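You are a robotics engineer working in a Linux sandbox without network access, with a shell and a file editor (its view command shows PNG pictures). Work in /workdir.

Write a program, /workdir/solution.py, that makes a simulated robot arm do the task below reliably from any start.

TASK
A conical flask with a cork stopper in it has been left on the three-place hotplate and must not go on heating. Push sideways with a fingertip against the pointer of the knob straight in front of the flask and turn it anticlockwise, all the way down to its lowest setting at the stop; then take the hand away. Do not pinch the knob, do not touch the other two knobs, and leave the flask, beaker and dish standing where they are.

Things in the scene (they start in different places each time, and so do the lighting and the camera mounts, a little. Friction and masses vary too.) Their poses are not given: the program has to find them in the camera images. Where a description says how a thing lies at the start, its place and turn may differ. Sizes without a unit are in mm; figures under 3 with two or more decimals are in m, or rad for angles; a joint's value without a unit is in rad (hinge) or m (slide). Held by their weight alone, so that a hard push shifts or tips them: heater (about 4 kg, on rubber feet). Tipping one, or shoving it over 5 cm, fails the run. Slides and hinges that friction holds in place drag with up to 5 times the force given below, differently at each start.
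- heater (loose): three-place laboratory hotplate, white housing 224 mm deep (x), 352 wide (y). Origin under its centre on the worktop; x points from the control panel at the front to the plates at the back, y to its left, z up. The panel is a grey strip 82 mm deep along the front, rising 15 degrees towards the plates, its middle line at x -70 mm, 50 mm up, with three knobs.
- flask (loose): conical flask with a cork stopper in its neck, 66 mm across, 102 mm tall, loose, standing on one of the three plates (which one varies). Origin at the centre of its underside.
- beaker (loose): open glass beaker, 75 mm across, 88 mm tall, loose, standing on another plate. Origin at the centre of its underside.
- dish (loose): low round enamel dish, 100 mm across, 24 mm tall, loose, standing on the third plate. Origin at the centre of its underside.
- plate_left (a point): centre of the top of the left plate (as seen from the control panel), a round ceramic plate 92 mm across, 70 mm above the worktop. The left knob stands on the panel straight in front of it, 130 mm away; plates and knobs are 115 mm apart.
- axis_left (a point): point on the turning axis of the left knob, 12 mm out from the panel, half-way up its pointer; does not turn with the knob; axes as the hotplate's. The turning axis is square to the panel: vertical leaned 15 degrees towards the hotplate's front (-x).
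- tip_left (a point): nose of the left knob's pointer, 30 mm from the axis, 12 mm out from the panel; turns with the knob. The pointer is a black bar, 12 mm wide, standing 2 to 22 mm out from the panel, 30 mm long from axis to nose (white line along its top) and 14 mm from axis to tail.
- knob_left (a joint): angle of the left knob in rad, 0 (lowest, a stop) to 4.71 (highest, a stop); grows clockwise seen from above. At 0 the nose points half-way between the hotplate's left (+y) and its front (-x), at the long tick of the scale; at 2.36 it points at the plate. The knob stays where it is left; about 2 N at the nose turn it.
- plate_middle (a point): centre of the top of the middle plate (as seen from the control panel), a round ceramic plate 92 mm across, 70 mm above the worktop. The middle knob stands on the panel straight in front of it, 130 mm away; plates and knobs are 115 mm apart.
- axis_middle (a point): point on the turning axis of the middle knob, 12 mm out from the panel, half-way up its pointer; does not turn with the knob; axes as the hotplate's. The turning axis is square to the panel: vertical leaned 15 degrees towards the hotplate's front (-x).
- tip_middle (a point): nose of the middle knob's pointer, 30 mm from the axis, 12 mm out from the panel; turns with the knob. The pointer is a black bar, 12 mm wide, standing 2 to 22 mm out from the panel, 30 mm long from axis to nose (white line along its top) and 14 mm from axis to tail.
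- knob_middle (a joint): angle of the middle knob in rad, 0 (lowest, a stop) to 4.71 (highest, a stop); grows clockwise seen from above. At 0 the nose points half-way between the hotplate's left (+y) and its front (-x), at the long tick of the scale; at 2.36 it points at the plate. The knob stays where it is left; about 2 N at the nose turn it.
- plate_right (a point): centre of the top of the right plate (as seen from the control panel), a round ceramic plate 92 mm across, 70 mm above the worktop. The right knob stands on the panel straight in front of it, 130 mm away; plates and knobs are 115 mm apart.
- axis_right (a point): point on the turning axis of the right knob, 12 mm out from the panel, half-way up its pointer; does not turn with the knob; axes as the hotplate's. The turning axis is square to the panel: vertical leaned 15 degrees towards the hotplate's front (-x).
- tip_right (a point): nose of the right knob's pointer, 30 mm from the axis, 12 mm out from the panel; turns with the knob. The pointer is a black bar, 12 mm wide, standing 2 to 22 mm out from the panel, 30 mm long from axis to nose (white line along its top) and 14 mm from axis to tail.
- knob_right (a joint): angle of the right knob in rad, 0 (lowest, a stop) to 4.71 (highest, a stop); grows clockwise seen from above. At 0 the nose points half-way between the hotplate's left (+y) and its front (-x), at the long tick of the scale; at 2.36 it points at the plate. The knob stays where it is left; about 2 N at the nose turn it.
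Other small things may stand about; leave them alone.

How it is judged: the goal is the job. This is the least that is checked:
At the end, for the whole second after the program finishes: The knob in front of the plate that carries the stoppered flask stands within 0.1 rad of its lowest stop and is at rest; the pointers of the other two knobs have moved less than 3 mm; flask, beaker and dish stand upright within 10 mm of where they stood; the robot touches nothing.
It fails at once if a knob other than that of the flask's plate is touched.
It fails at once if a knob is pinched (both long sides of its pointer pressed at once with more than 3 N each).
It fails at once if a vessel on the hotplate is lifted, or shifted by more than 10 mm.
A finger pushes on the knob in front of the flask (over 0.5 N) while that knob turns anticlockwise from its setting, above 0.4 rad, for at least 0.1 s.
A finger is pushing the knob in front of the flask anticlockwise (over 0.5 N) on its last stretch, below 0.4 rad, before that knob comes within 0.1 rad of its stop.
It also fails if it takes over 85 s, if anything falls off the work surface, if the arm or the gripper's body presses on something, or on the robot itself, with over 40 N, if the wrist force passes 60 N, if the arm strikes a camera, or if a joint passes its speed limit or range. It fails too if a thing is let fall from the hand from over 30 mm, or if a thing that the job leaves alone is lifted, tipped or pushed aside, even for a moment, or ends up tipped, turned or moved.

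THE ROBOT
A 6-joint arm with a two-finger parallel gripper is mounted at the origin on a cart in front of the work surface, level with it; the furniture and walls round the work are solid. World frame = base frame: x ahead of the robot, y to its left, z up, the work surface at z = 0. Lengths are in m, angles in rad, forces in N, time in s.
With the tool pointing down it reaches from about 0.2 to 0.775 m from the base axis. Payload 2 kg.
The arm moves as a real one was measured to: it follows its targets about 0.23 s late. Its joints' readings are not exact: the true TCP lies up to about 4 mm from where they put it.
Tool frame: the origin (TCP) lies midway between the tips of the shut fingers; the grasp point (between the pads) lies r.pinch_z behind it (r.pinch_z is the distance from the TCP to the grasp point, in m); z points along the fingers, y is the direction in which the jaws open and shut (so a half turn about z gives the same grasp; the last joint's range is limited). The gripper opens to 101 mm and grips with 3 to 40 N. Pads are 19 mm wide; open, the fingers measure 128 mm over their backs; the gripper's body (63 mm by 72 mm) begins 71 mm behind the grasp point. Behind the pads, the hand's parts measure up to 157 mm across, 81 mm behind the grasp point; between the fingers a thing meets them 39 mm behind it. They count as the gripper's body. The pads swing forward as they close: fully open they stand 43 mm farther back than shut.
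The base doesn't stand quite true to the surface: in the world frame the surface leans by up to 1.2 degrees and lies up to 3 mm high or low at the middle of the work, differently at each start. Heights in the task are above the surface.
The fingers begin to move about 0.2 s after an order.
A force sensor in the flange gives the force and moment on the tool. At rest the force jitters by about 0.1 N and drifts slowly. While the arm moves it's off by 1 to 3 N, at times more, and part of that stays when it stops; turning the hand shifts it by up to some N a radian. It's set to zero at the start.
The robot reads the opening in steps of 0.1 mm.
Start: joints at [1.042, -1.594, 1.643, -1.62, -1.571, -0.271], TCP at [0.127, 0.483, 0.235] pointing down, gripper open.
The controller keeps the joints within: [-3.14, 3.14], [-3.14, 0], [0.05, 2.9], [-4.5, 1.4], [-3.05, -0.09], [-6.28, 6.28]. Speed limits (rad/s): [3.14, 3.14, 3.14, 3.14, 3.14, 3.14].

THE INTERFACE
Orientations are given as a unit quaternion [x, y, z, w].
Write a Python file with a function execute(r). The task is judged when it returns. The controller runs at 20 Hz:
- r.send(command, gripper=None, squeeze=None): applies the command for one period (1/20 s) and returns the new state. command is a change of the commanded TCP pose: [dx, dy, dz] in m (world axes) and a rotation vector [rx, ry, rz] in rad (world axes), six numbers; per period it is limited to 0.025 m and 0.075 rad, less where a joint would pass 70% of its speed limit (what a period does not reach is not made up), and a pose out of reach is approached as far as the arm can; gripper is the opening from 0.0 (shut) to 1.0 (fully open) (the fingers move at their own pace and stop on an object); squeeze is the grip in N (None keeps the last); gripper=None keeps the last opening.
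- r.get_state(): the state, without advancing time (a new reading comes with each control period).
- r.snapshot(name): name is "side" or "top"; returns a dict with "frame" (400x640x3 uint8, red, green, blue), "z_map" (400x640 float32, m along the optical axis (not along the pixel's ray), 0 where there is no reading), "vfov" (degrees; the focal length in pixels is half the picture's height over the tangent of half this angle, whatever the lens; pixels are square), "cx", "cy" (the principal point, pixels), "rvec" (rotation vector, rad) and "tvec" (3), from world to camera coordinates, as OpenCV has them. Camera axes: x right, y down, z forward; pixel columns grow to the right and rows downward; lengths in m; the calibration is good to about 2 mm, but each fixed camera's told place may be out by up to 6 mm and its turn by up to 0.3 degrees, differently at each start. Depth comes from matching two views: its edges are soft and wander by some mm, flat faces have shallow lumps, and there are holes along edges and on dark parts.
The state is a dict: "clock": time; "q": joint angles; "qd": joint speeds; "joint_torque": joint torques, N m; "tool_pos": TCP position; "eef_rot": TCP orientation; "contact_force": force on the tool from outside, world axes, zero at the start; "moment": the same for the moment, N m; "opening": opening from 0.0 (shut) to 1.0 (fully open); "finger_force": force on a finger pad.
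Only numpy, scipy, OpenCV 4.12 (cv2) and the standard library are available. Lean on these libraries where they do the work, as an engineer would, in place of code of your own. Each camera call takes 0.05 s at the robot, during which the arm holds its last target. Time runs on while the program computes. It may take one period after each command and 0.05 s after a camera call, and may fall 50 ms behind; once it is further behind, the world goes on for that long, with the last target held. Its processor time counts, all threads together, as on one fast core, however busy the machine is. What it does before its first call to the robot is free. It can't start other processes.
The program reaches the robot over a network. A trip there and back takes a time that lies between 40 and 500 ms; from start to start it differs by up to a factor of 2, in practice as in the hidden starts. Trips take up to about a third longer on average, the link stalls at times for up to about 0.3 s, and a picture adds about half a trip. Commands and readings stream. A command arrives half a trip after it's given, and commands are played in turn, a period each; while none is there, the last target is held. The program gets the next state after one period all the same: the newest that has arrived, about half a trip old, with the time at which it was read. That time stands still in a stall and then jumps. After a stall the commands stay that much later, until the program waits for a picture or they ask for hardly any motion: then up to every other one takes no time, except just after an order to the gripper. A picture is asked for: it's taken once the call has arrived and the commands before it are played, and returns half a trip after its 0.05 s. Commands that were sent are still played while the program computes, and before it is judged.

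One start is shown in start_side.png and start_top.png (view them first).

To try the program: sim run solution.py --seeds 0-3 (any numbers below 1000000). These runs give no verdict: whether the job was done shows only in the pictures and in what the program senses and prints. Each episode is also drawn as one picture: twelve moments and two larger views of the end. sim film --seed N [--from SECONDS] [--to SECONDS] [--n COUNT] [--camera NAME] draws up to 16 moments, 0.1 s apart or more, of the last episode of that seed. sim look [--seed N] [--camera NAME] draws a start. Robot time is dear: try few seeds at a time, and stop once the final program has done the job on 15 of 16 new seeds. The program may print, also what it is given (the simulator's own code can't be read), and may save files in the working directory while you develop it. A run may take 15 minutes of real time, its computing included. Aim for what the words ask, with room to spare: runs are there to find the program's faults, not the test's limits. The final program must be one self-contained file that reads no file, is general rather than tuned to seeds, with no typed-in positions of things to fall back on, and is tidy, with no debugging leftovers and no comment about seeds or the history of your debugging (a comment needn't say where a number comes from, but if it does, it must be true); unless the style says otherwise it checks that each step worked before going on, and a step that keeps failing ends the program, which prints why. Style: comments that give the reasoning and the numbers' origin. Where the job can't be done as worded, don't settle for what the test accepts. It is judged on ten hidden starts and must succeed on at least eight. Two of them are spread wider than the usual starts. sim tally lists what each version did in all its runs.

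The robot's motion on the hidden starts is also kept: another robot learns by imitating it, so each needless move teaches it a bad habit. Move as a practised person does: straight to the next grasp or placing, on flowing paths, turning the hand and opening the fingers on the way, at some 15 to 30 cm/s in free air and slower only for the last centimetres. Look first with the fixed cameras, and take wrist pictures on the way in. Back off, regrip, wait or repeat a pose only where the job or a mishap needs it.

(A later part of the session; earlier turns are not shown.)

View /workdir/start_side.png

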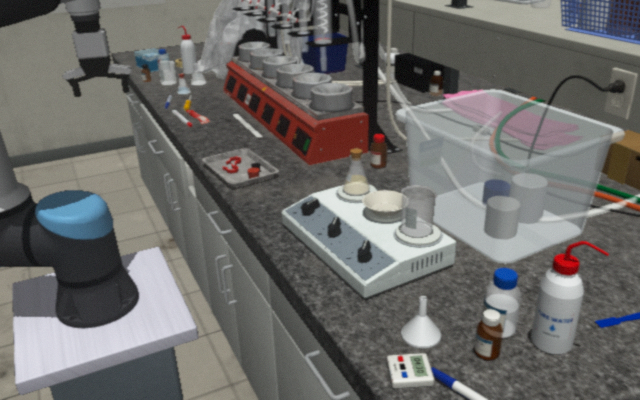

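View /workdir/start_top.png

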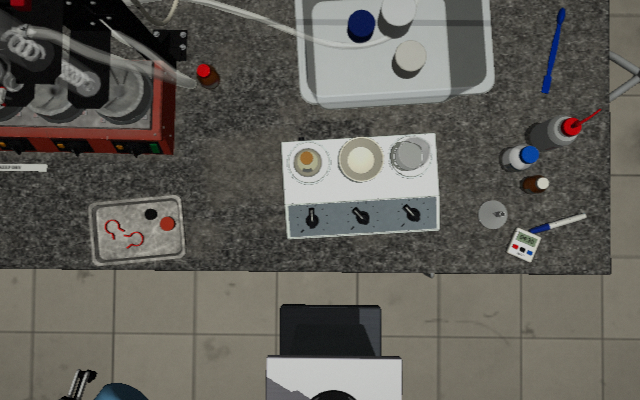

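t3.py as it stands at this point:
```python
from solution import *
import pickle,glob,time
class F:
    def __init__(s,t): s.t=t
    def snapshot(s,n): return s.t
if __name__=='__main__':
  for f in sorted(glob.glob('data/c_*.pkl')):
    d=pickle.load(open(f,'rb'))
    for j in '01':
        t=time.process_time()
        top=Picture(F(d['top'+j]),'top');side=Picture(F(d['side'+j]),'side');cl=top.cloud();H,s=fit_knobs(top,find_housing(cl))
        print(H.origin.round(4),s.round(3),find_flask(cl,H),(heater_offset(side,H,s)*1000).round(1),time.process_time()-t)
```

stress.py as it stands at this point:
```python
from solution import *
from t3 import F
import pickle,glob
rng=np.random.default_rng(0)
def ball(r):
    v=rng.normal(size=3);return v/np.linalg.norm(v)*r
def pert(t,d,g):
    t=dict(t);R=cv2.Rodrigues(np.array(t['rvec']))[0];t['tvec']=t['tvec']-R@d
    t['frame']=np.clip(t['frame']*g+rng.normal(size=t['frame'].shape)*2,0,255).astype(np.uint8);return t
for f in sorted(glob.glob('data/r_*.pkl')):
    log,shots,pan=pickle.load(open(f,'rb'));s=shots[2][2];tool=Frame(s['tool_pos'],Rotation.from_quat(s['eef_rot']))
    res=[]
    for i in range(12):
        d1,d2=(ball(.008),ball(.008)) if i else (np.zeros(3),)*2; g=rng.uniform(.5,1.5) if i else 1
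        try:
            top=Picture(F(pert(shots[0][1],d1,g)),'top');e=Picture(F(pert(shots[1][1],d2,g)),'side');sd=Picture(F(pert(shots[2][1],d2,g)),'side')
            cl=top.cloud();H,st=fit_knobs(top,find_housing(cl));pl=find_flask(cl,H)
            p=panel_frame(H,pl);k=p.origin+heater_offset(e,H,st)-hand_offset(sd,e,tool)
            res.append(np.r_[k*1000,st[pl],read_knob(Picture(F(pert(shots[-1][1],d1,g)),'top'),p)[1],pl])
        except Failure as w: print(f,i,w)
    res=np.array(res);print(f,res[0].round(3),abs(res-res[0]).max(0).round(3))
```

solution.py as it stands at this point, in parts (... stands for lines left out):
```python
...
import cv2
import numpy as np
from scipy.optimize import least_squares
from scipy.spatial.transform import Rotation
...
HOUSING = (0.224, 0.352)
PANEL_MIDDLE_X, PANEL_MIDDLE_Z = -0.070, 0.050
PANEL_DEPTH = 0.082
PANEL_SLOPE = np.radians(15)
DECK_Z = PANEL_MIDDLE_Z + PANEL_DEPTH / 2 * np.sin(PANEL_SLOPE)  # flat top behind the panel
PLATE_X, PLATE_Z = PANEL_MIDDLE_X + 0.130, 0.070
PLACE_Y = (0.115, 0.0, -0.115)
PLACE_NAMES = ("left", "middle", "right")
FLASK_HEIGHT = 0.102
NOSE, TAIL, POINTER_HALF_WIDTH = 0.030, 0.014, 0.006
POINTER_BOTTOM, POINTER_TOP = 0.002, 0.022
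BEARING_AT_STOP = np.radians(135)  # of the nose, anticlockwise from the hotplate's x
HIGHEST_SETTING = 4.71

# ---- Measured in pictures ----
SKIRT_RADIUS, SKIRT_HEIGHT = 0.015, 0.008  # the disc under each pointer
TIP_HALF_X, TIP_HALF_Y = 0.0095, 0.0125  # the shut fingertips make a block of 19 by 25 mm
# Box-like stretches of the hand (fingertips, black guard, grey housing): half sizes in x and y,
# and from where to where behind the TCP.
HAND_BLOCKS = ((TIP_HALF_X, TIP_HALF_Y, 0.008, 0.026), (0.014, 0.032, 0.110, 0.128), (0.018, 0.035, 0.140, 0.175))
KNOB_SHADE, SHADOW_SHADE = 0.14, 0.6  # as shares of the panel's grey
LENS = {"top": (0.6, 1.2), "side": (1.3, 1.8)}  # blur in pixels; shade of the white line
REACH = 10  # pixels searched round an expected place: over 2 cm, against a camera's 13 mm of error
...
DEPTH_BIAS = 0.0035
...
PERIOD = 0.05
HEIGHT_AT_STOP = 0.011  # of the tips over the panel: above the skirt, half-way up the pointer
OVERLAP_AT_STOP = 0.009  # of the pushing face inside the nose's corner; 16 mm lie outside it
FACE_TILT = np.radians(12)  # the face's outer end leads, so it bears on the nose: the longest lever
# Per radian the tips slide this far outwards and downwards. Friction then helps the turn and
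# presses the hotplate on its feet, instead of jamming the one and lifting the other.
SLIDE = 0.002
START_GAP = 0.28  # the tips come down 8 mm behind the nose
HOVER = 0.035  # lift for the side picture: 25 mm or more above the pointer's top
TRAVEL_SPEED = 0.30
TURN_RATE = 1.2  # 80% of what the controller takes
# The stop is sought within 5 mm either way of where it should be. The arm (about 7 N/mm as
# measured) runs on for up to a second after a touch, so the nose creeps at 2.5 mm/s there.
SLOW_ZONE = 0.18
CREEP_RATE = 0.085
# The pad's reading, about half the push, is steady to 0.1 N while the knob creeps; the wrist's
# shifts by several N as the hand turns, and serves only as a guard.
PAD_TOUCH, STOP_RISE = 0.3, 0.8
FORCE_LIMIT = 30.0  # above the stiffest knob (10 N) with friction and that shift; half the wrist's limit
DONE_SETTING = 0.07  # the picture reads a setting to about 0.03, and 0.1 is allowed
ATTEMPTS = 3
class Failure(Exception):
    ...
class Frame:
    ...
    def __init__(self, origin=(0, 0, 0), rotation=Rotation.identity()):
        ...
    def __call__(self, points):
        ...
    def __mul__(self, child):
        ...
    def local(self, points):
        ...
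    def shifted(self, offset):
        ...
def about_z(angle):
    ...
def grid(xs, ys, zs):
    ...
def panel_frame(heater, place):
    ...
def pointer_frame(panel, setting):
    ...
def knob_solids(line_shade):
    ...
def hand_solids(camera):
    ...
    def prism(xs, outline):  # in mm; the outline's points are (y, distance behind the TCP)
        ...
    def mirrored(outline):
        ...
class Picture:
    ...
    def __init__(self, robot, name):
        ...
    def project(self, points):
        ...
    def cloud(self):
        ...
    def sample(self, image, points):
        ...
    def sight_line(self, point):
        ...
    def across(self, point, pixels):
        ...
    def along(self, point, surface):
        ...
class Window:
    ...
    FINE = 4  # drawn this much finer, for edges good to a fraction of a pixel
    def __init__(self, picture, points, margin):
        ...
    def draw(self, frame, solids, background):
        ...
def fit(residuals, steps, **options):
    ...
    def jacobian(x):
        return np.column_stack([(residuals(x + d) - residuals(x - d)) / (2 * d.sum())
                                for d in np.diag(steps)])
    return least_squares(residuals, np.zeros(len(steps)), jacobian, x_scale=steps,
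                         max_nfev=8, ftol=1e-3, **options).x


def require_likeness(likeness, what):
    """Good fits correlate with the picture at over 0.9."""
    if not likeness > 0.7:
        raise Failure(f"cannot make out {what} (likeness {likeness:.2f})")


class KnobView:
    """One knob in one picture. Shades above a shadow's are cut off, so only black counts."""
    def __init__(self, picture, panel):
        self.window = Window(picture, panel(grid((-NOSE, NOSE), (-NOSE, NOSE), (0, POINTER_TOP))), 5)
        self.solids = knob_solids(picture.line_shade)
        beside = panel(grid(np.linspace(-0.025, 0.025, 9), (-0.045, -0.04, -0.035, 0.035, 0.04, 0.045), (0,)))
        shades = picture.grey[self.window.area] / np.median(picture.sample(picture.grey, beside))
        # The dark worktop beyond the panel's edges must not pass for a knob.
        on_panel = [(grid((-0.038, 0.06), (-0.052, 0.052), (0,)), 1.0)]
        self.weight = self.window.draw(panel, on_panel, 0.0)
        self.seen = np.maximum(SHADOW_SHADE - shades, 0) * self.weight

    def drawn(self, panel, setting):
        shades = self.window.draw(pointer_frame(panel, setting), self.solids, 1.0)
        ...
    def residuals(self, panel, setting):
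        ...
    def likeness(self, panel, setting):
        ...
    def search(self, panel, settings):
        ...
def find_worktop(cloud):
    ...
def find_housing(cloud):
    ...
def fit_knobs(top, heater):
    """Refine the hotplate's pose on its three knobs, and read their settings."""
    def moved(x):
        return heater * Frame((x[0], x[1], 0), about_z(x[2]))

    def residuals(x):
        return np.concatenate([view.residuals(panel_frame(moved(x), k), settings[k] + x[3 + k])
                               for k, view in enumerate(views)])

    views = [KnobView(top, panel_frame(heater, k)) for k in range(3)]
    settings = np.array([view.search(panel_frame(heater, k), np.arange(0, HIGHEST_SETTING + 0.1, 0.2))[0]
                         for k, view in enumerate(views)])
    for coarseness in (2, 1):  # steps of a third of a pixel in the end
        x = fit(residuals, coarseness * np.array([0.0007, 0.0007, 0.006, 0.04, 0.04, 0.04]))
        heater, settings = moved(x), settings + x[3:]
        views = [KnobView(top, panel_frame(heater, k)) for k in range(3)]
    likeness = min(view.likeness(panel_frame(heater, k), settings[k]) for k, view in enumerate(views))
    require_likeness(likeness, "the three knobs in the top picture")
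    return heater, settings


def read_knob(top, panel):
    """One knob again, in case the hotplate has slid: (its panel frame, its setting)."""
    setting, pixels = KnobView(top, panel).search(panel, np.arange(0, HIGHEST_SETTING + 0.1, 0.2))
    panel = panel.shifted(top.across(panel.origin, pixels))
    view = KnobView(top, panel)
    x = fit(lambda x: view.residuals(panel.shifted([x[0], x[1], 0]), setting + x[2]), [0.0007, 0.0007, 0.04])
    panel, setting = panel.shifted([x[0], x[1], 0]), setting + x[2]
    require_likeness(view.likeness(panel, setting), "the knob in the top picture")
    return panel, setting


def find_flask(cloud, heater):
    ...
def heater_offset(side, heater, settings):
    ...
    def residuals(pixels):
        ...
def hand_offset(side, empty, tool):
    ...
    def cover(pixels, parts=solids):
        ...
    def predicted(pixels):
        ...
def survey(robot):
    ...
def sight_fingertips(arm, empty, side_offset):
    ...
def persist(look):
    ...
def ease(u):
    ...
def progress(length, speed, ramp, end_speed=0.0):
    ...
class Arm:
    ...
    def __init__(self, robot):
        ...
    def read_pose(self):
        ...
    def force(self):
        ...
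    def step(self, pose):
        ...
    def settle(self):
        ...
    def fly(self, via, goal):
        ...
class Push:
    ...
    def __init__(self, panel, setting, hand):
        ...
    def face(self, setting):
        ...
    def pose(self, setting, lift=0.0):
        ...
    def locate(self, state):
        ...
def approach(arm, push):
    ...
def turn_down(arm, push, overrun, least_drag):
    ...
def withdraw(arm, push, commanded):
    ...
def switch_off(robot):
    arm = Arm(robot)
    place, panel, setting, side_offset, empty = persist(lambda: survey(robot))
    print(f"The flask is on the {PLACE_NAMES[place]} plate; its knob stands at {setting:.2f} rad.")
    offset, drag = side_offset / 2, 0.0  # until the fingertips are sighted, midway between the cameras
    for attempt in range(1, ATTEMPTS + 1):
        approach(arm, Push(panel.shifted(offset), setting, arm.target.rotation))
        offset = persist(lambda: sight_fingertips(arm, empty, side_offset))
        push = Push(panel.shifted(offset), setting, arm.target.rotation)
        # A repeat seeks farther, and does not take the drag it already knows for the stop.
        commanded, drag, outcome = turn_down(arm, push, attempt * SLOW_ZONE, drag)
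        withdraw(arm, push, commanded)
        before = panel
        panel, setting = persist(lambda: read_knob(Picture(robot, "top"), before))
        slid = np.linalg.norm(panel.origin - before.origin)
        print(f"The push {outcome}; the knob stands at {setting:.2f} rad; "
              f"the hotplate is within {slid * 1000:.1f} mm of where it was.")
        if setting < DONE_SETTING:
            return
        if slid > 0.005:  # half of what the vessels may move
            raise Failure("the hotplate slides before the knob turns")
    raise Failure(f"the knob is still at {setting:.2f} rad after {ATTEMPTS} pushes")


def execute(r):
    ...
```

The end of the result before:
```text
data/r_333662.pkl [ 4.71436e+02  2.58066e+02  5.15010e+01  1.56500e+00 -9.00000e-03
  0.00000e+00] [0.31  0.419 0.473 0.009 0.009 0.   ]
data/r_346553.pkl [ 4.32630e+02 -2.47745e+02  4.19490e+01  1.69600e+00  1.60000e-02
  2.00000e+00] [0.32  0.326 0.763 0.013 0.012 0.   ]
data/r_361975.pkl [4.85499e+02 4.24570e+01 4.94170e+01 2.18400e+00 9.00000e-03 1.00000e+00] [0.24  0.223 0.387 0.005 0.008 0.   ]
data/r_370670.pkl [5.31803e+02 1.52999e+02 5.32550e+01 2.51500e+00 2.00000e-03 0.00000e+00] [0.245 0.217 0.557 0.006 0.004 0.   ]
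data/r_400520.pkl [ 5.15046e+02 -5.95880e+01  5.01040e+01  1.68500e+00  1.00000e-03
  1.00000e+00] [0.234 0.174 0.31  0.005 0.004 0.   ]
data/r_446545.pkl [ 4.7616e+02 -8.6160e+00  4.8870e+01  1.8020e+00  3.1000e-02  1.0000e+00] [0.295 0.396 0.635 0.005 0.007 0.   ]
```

```bash
cd /workdir; mkdir -p old; mv data/r_* old/; cat solution.py wrap.py > dev.py; sim run dev.py --seeds 10-14 | grep -v 'picture:'
cat > an3.py <<'E'
from solution import *
import solution as S
from t3 import F
import glob,os,pickle
for f in sorted(glob.glob('data/r_*.pkl'),key=os.path.getmtime):
    log,shots,pan=pickle.load(open(f,'rb'));o,q,s0,i0=pan[0]
    P=Push(Frame(o,Rotation.from_quat(q)),s0-S.START_GAP,Rotation.from_quat(log[i0][1]['eef_rot']))
    top=Picture(F(shots[0][1]),'top');cl=top.cloud();H,st=fit_knobs(top,find_housing(cl));pl=find_flask(cl,H)
    H2,st2=fit_knobs(Picture(F(shots[-1][1]),'top'),H)
    a=np.array([(P.locate(s)[0],s['finger_force'],s['clock']) for c,s in log[i0:]])
    i=np.argmax(a[:,1]>0.3); first=(a[i,0]+a[i-1,0])/2-st[pl]
    j=np.argmin(a[:np.flatnonzero(a[:,1]>.3)[-1],0]); drag=a[j-24:j,1].min()
    m=np.flatnonzero(a[:j,1]<drag+.4)[-1]
    print(f[7:-4],pl,H.origin[:2].round(2),'yaw %5.1f set %.2f first %5.1f stop %5.1f mm drag %.1f max-sweep %.1f peak %.1f'%(H.rotation.as_euler('xyz',degrees=True)[2],st[pl],first*28,a[m,0]*28,drag,a[:m,1].max(),a[:,1].max()),'| end %.3f others %.3f moved %.1f'%(st2[pl],abs(np.delete(st2-st,pl)).max(),1000*max(np.linalg.norm(panel_frame(H2,q).origin-panel_frame(H,q).origin) for q in range(3))),'q6 %.1f'%min(s['q'][5] for c,s in log),'desync %.1f'%(1000*np.linalg.norm(log[i0-1][0]-shots[2][2]['tool_pos'])))
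E
OMP_NUM_THREADS=1 python3 an3.py
```

```text
seed 10: ran (16.08 s, 0.29 s of it while the program computed)
  peaks (forces smoothed over 0.04 s; joint_speed as a share of its limit): {'wrist_N': 13.93, 'joint_speed': 0.36}
  printed:
    The flask is on the middle plate; its knob stands at 2.49 rad.
    The push met the stop; the knob stands at 0.00 rad; the hotplate is within 0.2 mm of where it was.
    key 229153
seed 11: ran (15.41 s, 0.32 s of it while the program computed)
  peaks (forces smoothed over 0.04 s; joint_speed as a share of its limit): {'wrist_N': 17.27, 'joint_speed': 0.37}
  printed:
    The flask is on the right plate; its knob stands at 2.57 rad.
    The push met the stop; the knob stands at 0.01 rad; the hotplate is within 0.2 mm of where it was.
    key 253484
seed 12: ran (15.88 s, 0.27 s of it while the program computed)
  peaks (forces smoothed over 0.04 s; joint_speed as a share of its limit): {'wrist_N': 14.35, 'joint_speed': 0.35}
  printed:
    The flask is on the left plate; its knob stands at 2.51 rad.
    The push felt no stop; the knob stands at 0.00 rad; the hotplate is within 0.2 mm of where it was.
    key 103151
seed 13: ran (16.46 s, 0.29 s of it while the program computed)
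  peaks (forces smoothed over 0.04 s; joint_speed as a share of its limit): {'wrist_N': 16.33, 'joint_speed': 0.35}
  printed:
    The flask is on the left plate; its knob stands at 2.37 rad.
    The push met the stop; the knob stands at -0.01 rad; the hotplate is within 0.2 mm of where it was.
    key 469999
seed 14: ran (14.58 s, 0.27 s of it while the program computed)
  peaks (forces smoothed over 0.04 s; joint_speed as a share of its limit): {'wrist_N': 9.71, 'joint_speed': 0.37}
  printed:
    The flask is on the middle plate; its knob stands at 1.69 rad.
    The push met the stop; the knob stands at 0.01 rad; the hotplate is within 0.4 mm of where it was.
    key 457140
5 run
103151 0 [0.56 0.1 ] yaw -21.7 set 2.51 first   0.2 stop  -3.2 mm drag 3.2 max-sweep 4.0 peak 7.0 | end 0.007 others 0.008 moved 0.3 q6 -3.6 desync 0.5
253484 2 [ 0.55 -0.04] yaw  -9.0 set 2.57 first  -2.6 stop   0.4 mm drag 3.6 max-sweep 4.9 peak 7.9 | end 0.009 others 0.002 moved 0.2 q6 -4.6 desync 0.3
229153 1 [ 0.53 -0.09] yaw -13.1 set 2.49 first   1.2 stop  -0.9 mm drag 2.2 max-sweep 2.9 peak 6.6 | end -0.010 others 0.367 moved 0.3 q6 -4.4 desync 0.3
469999 0 [ 0.58 -0.01] yaw  -8.2 set 2.37 first   2.7 stop  -2.5 mm drag 2.7 max-sweep 3.8 peak 7.0 | end -0.005 others 0.269 moved 0.2 q6 -4.1 desync 0.3
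457140 1 [ 0.55 -0.1 ] yaw -10.5 set 1.69 first   0.1 stop   0.2 mm drag 0.8 max-sweep 1.5 peak 4.8 | end 0.015 others 0.007 moved 0.2 q6 -4.4 desync 0.3
```

```bash
cd /workdir; python3 - <<'E'
import pickle,cv2,numpy as np
rows=[]
for k in ('229153','469999','103151'):
    log,shots,pan=pickle.load(open(f'data/r_{k}.pkl','rb'))
    rows.append(np.hstack([cv2.resize(shots[i][1]['frame'][130:290,190:470,::-1],None,fx=3,fy=3,interpolation=cv2.INTER_CUBIC) for i in (0,-1)]))
cv2.imwrite('v1.png',np.vstack(rows))
E
```

View /workdir/v1.png

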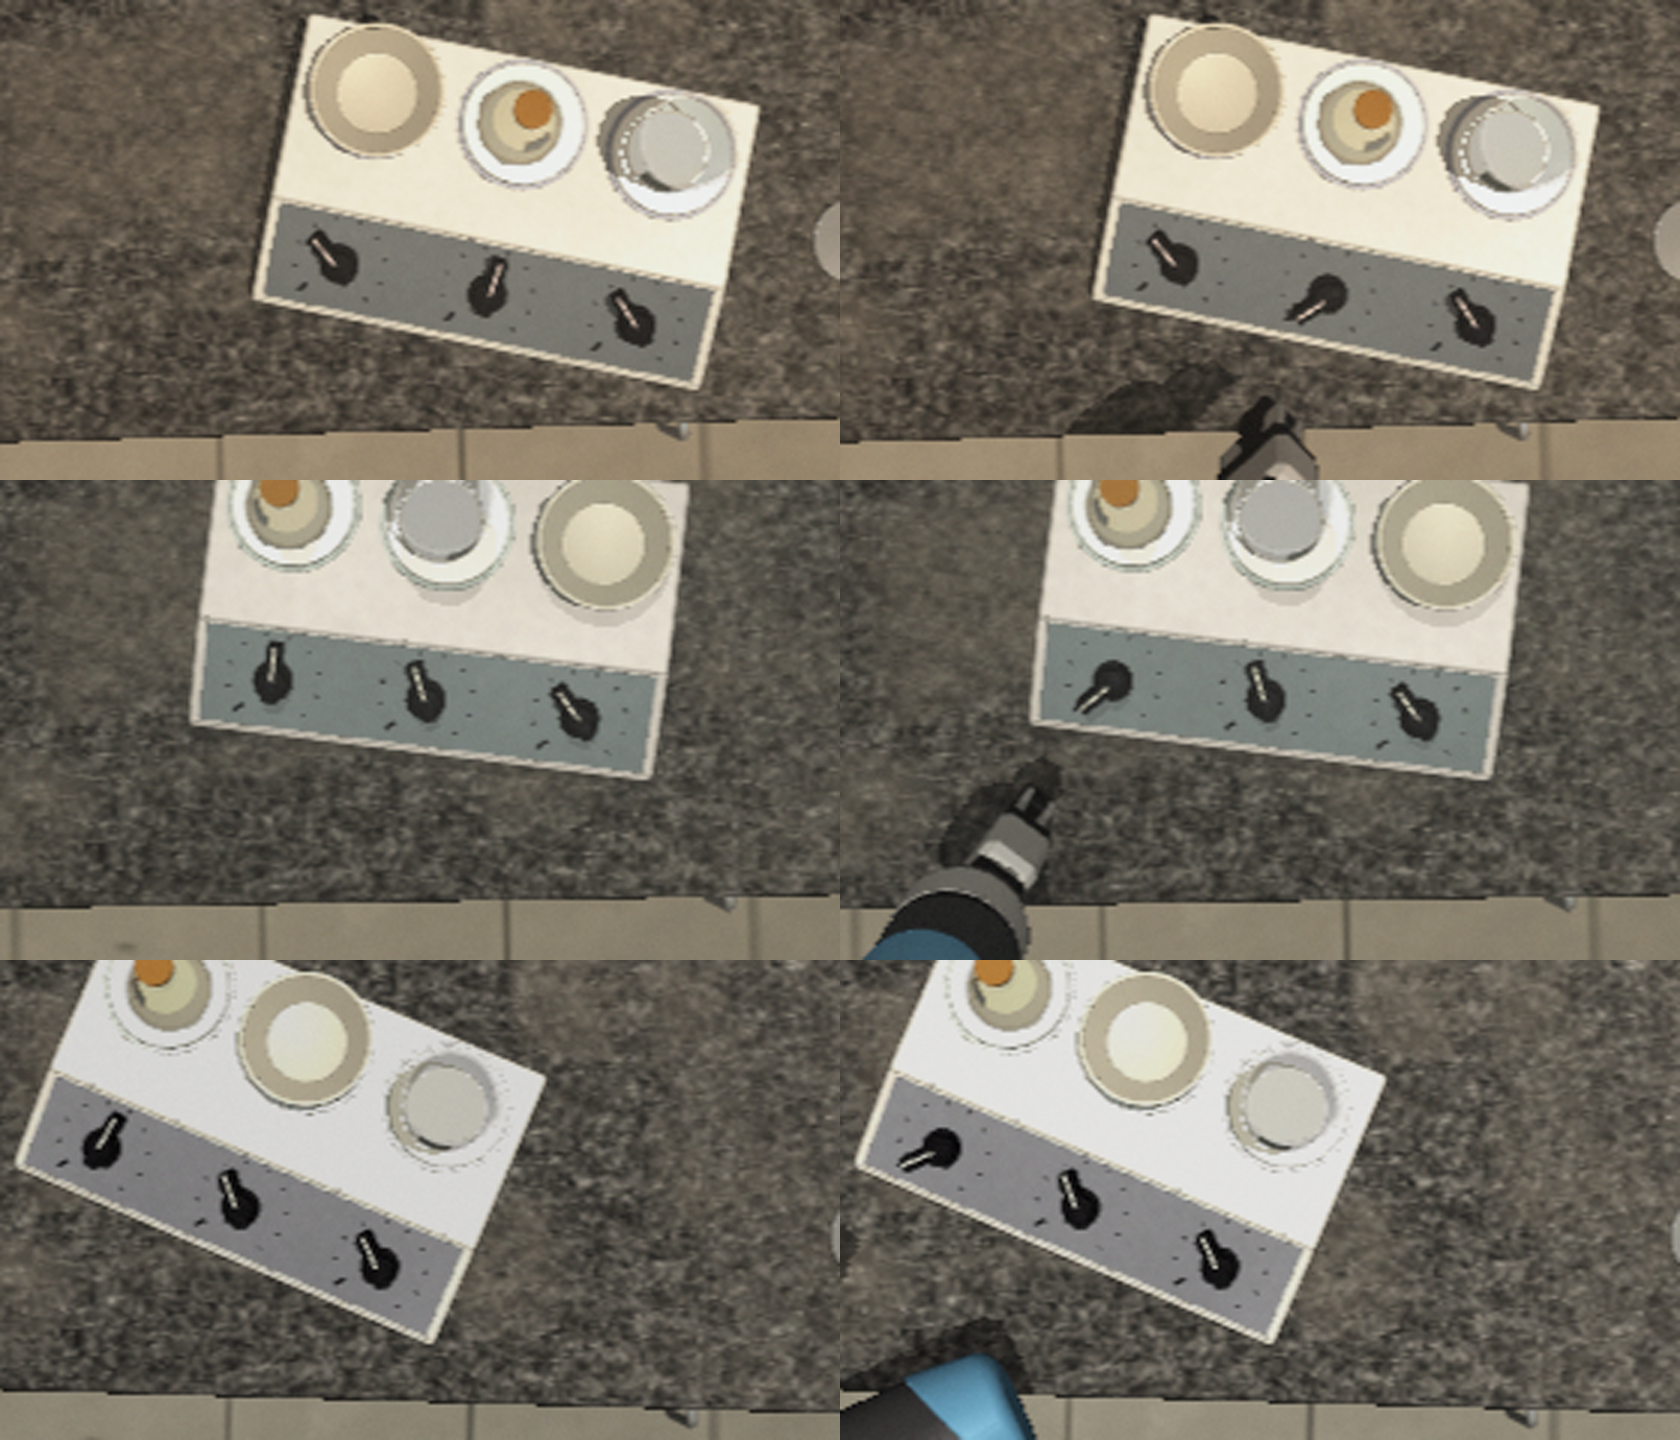

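```bash
cd /workdir; cat > t5.py <<'E'
from solution import *
from t3 import F
import pickle
rows=[]
for k in ('229153','469999'):
    log,shots,pan=pickle.load(open(f'data/r_{k}.pkl','rb'))
    top=Picture(F(shots[0][1]),'top');H0=find_housing(top.cloud());H,st=fit_knobs(top,H0)
    t2=Picture(F(shots[-1][1]),'top');H2,st2=fit_knobs(t2,H);print(st,st2)
    ims=[]
    for p,h0,h,s in((top,H0,H,st),(t2,H,H2,st2)):
        for q in range(3):
            v=KnobView(p,panel_frame(h0,q));print(v.search(panel_frame(h0,q),np.arange(0,4.8,.2)),end=' ')
            v=KnobView(p,panel_frame(h,q));print(v.likeness(panel_frame(h,q),s[q]),[round(np.sum(v.residuals(panel_frame(h,q),s[q]+d)**2).item(),1) for d in np.arange(-.5,.51,.1)])
            ims.append(np.vstack([cv2.resize(a*500,(250,250),interpolation=cv2.INTER_NEAREST) for a in (v.seen,v.drawn(panel_frame(h,q),s[q]))]))
    rows.append(np.hstack(ims))
cv2.imwrite('v1.png',np.vstack(rows).clip(0,255).astype(np.uint8))
E
python3 t5.py
```

View /workdir/v1.png

```text
[1.86052099 2.49124897 1.86219604] [ 1.49367031 -0.01040296  1.61334215]
(np.float64(1.6), array([-3,  1])) 0.7802775498613808 [8.0, 5.5, 5.6, 8.0, 9.6, 9.8, 10.6, 11.5, 11.8, 12.1, 11.9]
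(np.float64(2.6), array([-3,  2])) 0.9745052701010121 [10.9, 10.1, 9.3, 8.7, 6.7, 5.1, 6.9, 8.9, 10.3, 10.8, 11.4]
(np.float64(1.6), array([-3,  3])) 0.815254193887213 [9.5, 7.7, 4.5, 4.9, 6.9, 8.5, 9.7, 10.9, 12.2, 12.9, 13.4]
(np.float64(1.4000000000000001), array([ 0, -1])) 0.9739311545204509 [11.0, 10.7, 10.4, 8.8, 6.5, 4.7, 6.8, 8.9, 9.6, 10.0, 10.9]
(np.float64(0.0), array([0, 0])) 0.9682010705497195 [10.9, 10.7, 10.8, 9.9, 7.7, 5.7, 7.6, 9.6, 10.8, 11.2, 11.9]
(np.float64(1.6), array([0, 0])) 0.973606794466356 [12.1, 11.1, 10.0, 9.0, 6.3, 4.0, 6.2, 7.8, 9.1, 10.7, 11.6]
[2.37279274 2.21435656 1.89198936] [-0.00532156  1.95381873  1.62290846]
(np.float64(2.4000000000000004), array([-2,  2])) 0.9633090769756291 [11.8, 10.9, 9.8, 8.6, 6.5, 4.1, 6.2, 8.0, 8.8, 9.9, 11.2]
(np.float64(2.0), array([-2,  2])) 0.8323707608882471 [9.7, 8.0, 5.0, 5.3, 7.5, 8.0, 9.1, 10.3, 11.1, 11.8, 12.4]
(np.float64(1.6), array([-2,  2])) 0.8135613866906622 [10.3, 8.1, 4.7, 4.7, 7.0, 8.4, 9.2, 10.4, 11.7, 12.7, 12.8]
(np.float64(0.0), array([0, 0])) 0.9665669068971543 [8.7, 8.4, 8.2, 8.5, 6.0, 4.1, 6.5, 9.0, 9.5, 9.9, 10.4]
(np.float64(2.0), array([0, 0])) 0.9716148798466684 [11.5, 10.7, 9.8, 9.3, 6.9, 4.6, 6.7, 8.4, 9.4, 9.7, 10.7]
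(np.float64(1.6), array([0, 0])) 0.9697753730157145 [11.7, 11.0, 10.5, 9.2, 6.3, 3.7, 5.7, 7.6, 8.5, 9.6, 10.5]
```

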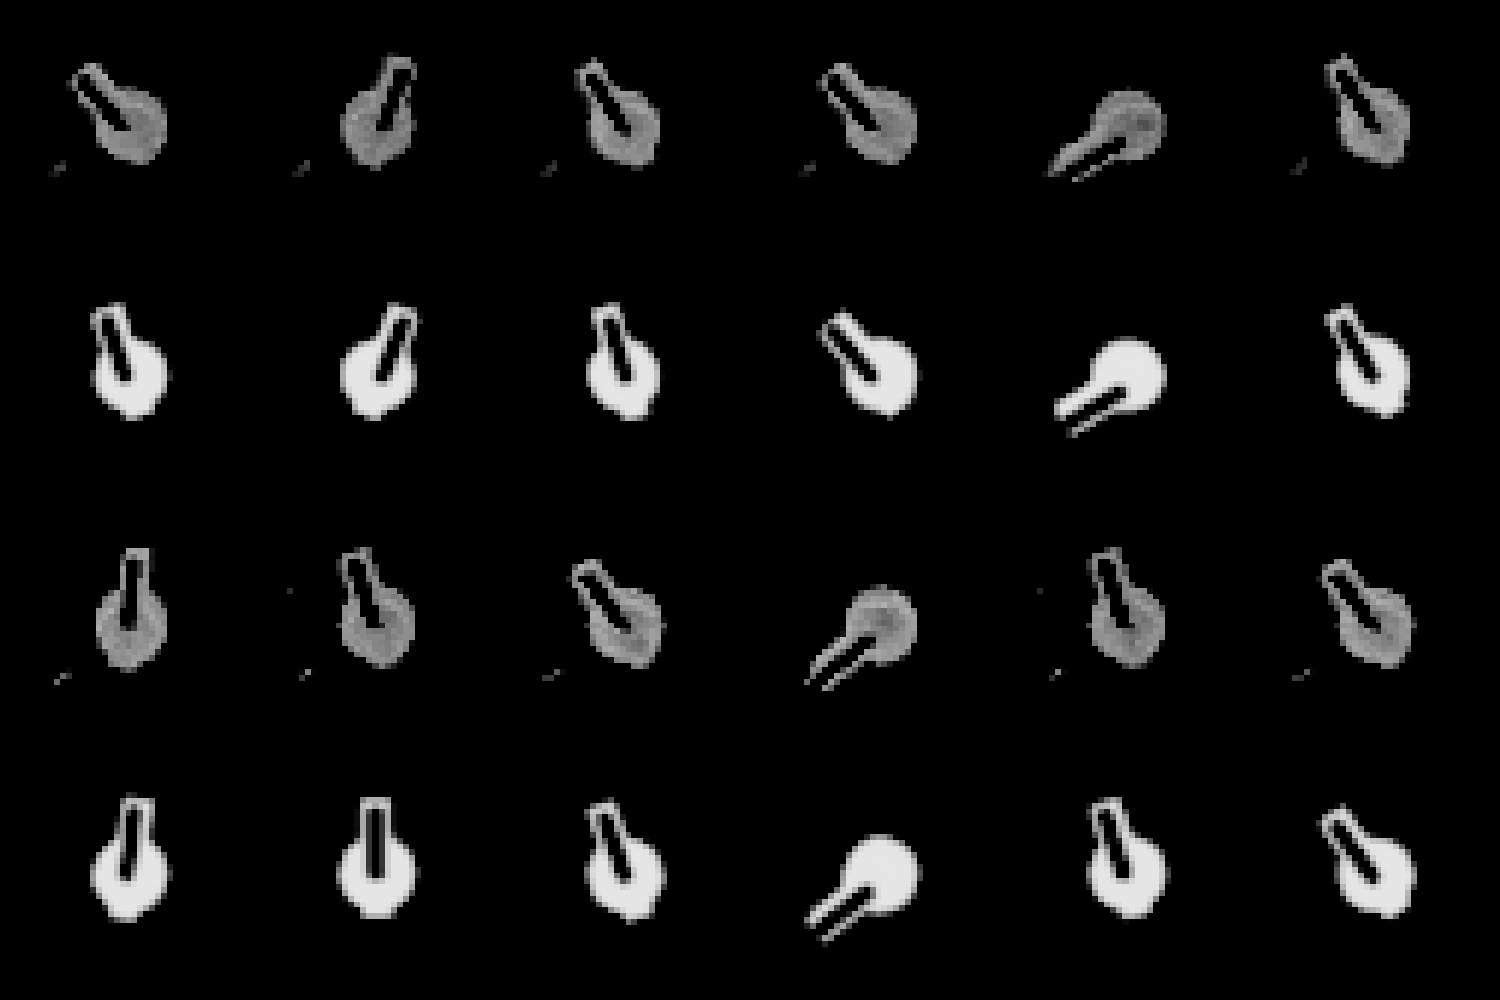

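```bash
cd /workdir; python3 - <<'E'
s=open('solution.py').read()
a=s.index('    views = [KnobView(top, panel_frame(heater, k)) for k in range(3)]\n    settings = np.array'); b=s.index('def read_knob')
s=s[:a]+'''    # The pointers are thin, so the fine fit must start within a pixel: first the row of knobs
    # is laid on the three that a search finds, twice over, as each search centres the next.
    for _ in range(2):
        panels = [panel_frame(heater, k) for k in range(3)]
        settings, shifts = zip(*(KnobView(top, panel).search(panel, ALL_SETTINGS) for panel in panels))
        errors = heater.rotation.inv().apply([top.across(p.origin, s) for p, s in zip(panels, shifts)])
        yaw = (errors[2, 0] - errors[0, 0]) / (PLACE_Y[0] - PLACE_Y[2])
        heater = moved([errors[:, 0].mean(), errors[:, 1].mean() - yaw * PANEL_MIDDLE_X, yaw])
    views = [KnobView(top, panel_frame(heater, k)) for k in range(3)]
    x = fit(residuals, [0.0007, 0.0007, 0.006, 0.04, 0.04, 0.04])  # each a third of a pixel or so
    heater, settings = moved(x), settings + x[3:]
    likeness = min(view.likeness(panel_frame(heater, k), settings[k]) for k, view in enumerate(views))
    require_likeness(likeness, "the three knobs in the top picture")
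    return heater, settings


'''+s[b:]
s=s.replace("search(panel, np.arange(0, HIGHEST_SETTING + 0.1, 0.2))","search(panel, ALL_SETTINGS)")
s=s.replace("HIGHEST_SETTING = 4.71\n","ALL_SETTINGS = np.linspace(0, 4.71, 40)  # from stop to stop, in steps of under two pixels at the nose\n")
s=s.replace('''        self.seen = np.maximum(SHADOW_SHADE - shades, 0) * self.weight
''','''        seen = np.maximum(SHADOW_SHADE - shades, 0) * self.weight
        # How black a knob looks depends on the light: scale it to the drawing's black.
        self.seen = seen * (SHADOW_SHADE - KNOB_SHADE) / max(np.percentile(seen, 97), 0.05)
''')
s=s.replace('''    """Good fits correlate with the picture at over 0.9."""
    if not likeness > 0.7:''','''    """Good fits correlate with the picture at about 0.95; a pointer 0.3 rad out gives 0.8."""
    if not likeness > 0.85:''')
open('solution.py','w').write(s)
E
cp old/* data/
sed -i 's/^rng=/import solution as S\nL={}\n_r=S.require_likeness\ndef rq(l,w): L.setdefault(w,[]).append(l); _r(l,w)\nS.require_likeness=rq\nnp.set_printoptions(suppress=True)\nrng=/; s/st\[pl\],read/st,read/; s/range(12)/range(25)/' stress.py; echo 'print({k:(round(min(v),3),round(np.median(v),3)) for k,v in L.items()})' >> stress.py
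OMP_NUM_THREADS=1 python3 stress.py; rm $(cd old; for f in *; do echo data/$f; done); OMP_NUM_THREADS=1 python3 an3.py
```

```text
data/r_103151.pkl [544.993 231.644  48.14    2.512   1.642   1.548  -0.002   0.   ] [0.342 0.239 0.338 0.007 0.012 0.008 0.006 0.   ]
data/r_229153.pkl [460.394 -77.1    52.806   1.484   2.486   1.603  -0.002   1.   ] [0.289 0.27  0.528 0.005 0.005 0.004 0.012 0.   ]
data/r_253484.pkl [ 470.872 -146.455   48.634    2.335    2.002    2.567    0.011    2.   ] [0.288 0.224 0.487 0.005 0.006 0.006 0.013 0.   ]
data/r_333662.pkl [471.597 257.951  51.165   1.568   1.652   2.29   -0.007   0.   ] [0.383 0.615 0.632 0.009 0.012 0.012 0.008 0.   ]
data/r_346553.pkl [ 432.705 -247.487   41.907    2.136    2.212    1.695    0.018    2.   ] [0.38  0.499 0.553 0.006 0.005 0.006 0.005 0.   ]
data/r_361975.pkl [485.505  42.543  49.402   1.959   2.182   1.367   0.006   1.   ] [0.203 0.424 0.445 0.023 0.008 0.016 0.006 0.   ]
data/r_370670.pkl [531.809 153.045  53.308   2.516   1.54    2.079   0.004   0.   ] [0.236 0.154 0.31  0.012 0.013 0.005 0.005 0.   ]
data/r_400520.pkl [515.058 -59.568  50.102   1.999   1.687   1.842   0.001   1.   ] [0.24  0.133 0.454 0.004 0.009 0.008 0.005 0.   ]
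data/r_446545.pkl [476.014  -8.445  49.147   2.178   1.804   1.529   0.032   1.   ] [0.635 0.619 1.042 0.007 0.007 0.007 0.011 0.   ]
data/r_457140.pkl [487.411 -99.52   52.069   2.574   1.689   1.895   0.008   1.   ] [0.308 0.205 1.122 0.006 0.006 0.007 0.008 0.   ]
data/r_469999.pkl [526.803 115.015  48.973   2.362   1.948   1.62    0.004   0.   ] [0.344 0.44  0.489 0.002 0.004 0.004 0.004 0.   ]
{'the three knobs in the top picture': (np.float64(0.93), np.float64(0.968)), 'the knobs in the side picture': (np.float64(0.914), np.float64(0.982)), 'the hand in the side picture': (np.float64(0.905), np.float64(0.978)), 'the knob in the top picture': (np.float64(0.945), np.float64(0.975))}
103151 0 [0.56 0.1 ] yaw -21.7 set 2.51 first   0.2 stop  -3.2 mm drag 3.2 max-sweep 4.0 peak 7.0 | end 0.005 others 0.013 moved 0.4 q6 -3.6 desync 0.5
253484 2 [ 0.55 -0.04] yaw  -9.0 set 2.57 first  -2.6 stop   0.4 mm drag 3.6 max-sweep 4.9 peak 7.9 | end 0.008 others 0.005 moved 0.3 q6 -4.6 desync 0.3
229153 1 [ 0.53 -0.09] yaw -13.2 set 2.49 first   1.3 stop  -0.9 mm drag 2.2 max-sweep 2.9 peak 6.6 | end -0.007 others 0.003 moved 0.0 q6 -4.4 desync 0.3
469999 0 [ 0.58 -0.01] yaw  -8.1 set 2.36 first   3.0 stop  -2.5 mm drag 2.7 max-sweep 3.8 peak 7.0 | end -0.000 others 0.004 moved 0.1 q6 -4.1 desync 0.3
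457140 1 [ 0.55 -0.1 ] yaw -10.4 set 1.69 first   0.0 stop   0.2 mm drag 0.8 max-sweep 1.5 peak 4.8 | end 0.004 others 0.007 moved 0.2 q6 -4.4 desync 0.3
```

```bash
cd /workdir; python3 - <<'E'
s=open('solution.py').read()
s=s.replace('''def require_likeness(likeness, what):
    """Good fits correlate with the picture at about 0.95; a pointer 0.3 rad out gives 0.8."""
    if not likeness > 0.85:''','''def require_likeness(likeness, least, what):
    """Good fits correlate with the picture at over 0.9; from the top, a pointer 0.3 rad out gives 0.8."""
    if not likeness > least:''')
for w,l in (('the three knobs in the top',.85),('the knob in the top',.85),('the knobs in the side',.75),('the hand in the side',.75)):
    assert s.count(', "'+w)==1; s=s.replace(', "'+w,', %.2f, "'%l+w)
s=s.replace('''# The stop is sought within 5 mm either way of where it should be. The arm (about 7 N/mm as
# measured) runs on for up to a second after a touch, so the nose creeps at 2.5 mm/s there.
SLOW_ZONE = 0.18
''','''# The stop is sought from 5 mm before to 7 mm past where it should be. The arm (about 7 N/mm as
# measured) runs on for up to a second after a touch, so the nose creeps at 2.5 mm/s there.
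SLOW_ZONE, OVERRUN = 0.18, 0.24
''').replace('attempt * SLOW_ZONE','attempt * OVERRUN')
open('solution.py','w').write(s)
E
rm data/r_*
cat solution.py > devA.py; cat >> devA.py <<'E'
_t=turn_down;_n=[]
def turn_down(arm,push,o,d):
    _n.append(1); return _t(arm,push,-0.13 if len(_n)==1 else o,d)
E
cat solution.py > devB.py; cat >> devB.py <<'E'
_t=turn_down;_n=[]
def turn_down(arm,push,o,d):
    global FORCE_LIMIT
    _n.append(1); FORCE_LIMIT=4.0 if len(_n)==1 else 30.0; return _t(arm,push,o,d)
E
sim run devA.py --seeds 11; sim run devB.py --seeds 13
```

```text
seed 11: ran (22.6 s, 0.28 s of it while the program computed)
  peaks (forces smoothed over 0.04 s; joint_speed as a share of its limit): {'wrist_N': 20.96, 'joint_speed': 0.37}
  printed:
    The flask is on the right plate; its knob stands at 2.57 rad.
    The push felt no stop; the knob stands at 0.13 rad; the hotplate is within 0.4 mm of where it was.
    The push met the stop; the knob stands at 0.01 rad; the hotplate is within 0.3 mm of where it was.
seed 11 drawn, picture: /workdir/pics/film_19_11.png
1 run
seed 13: ran (22.29 s, 0.28 s of it while the program computed)
  peaks (forces smoothed over 0.04 s; joint_speed as a share of its limit): {'wrist_N': 18.48, 'joint_speed': 0.35}
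  printed:
    The flask is on the left plate; its knob stands at 2.36 rad.
    The push was blocked; the knob stands at 1.71 rad; the hotplate is within 0.2 mm of where it was.
    The push met the stop; the knob stands at 0.00 rad; the hotplate is within 0.0 mm of where it was.
seed 13 drawn, picture: /workdir/pics/film_20_13.png
1 run
```

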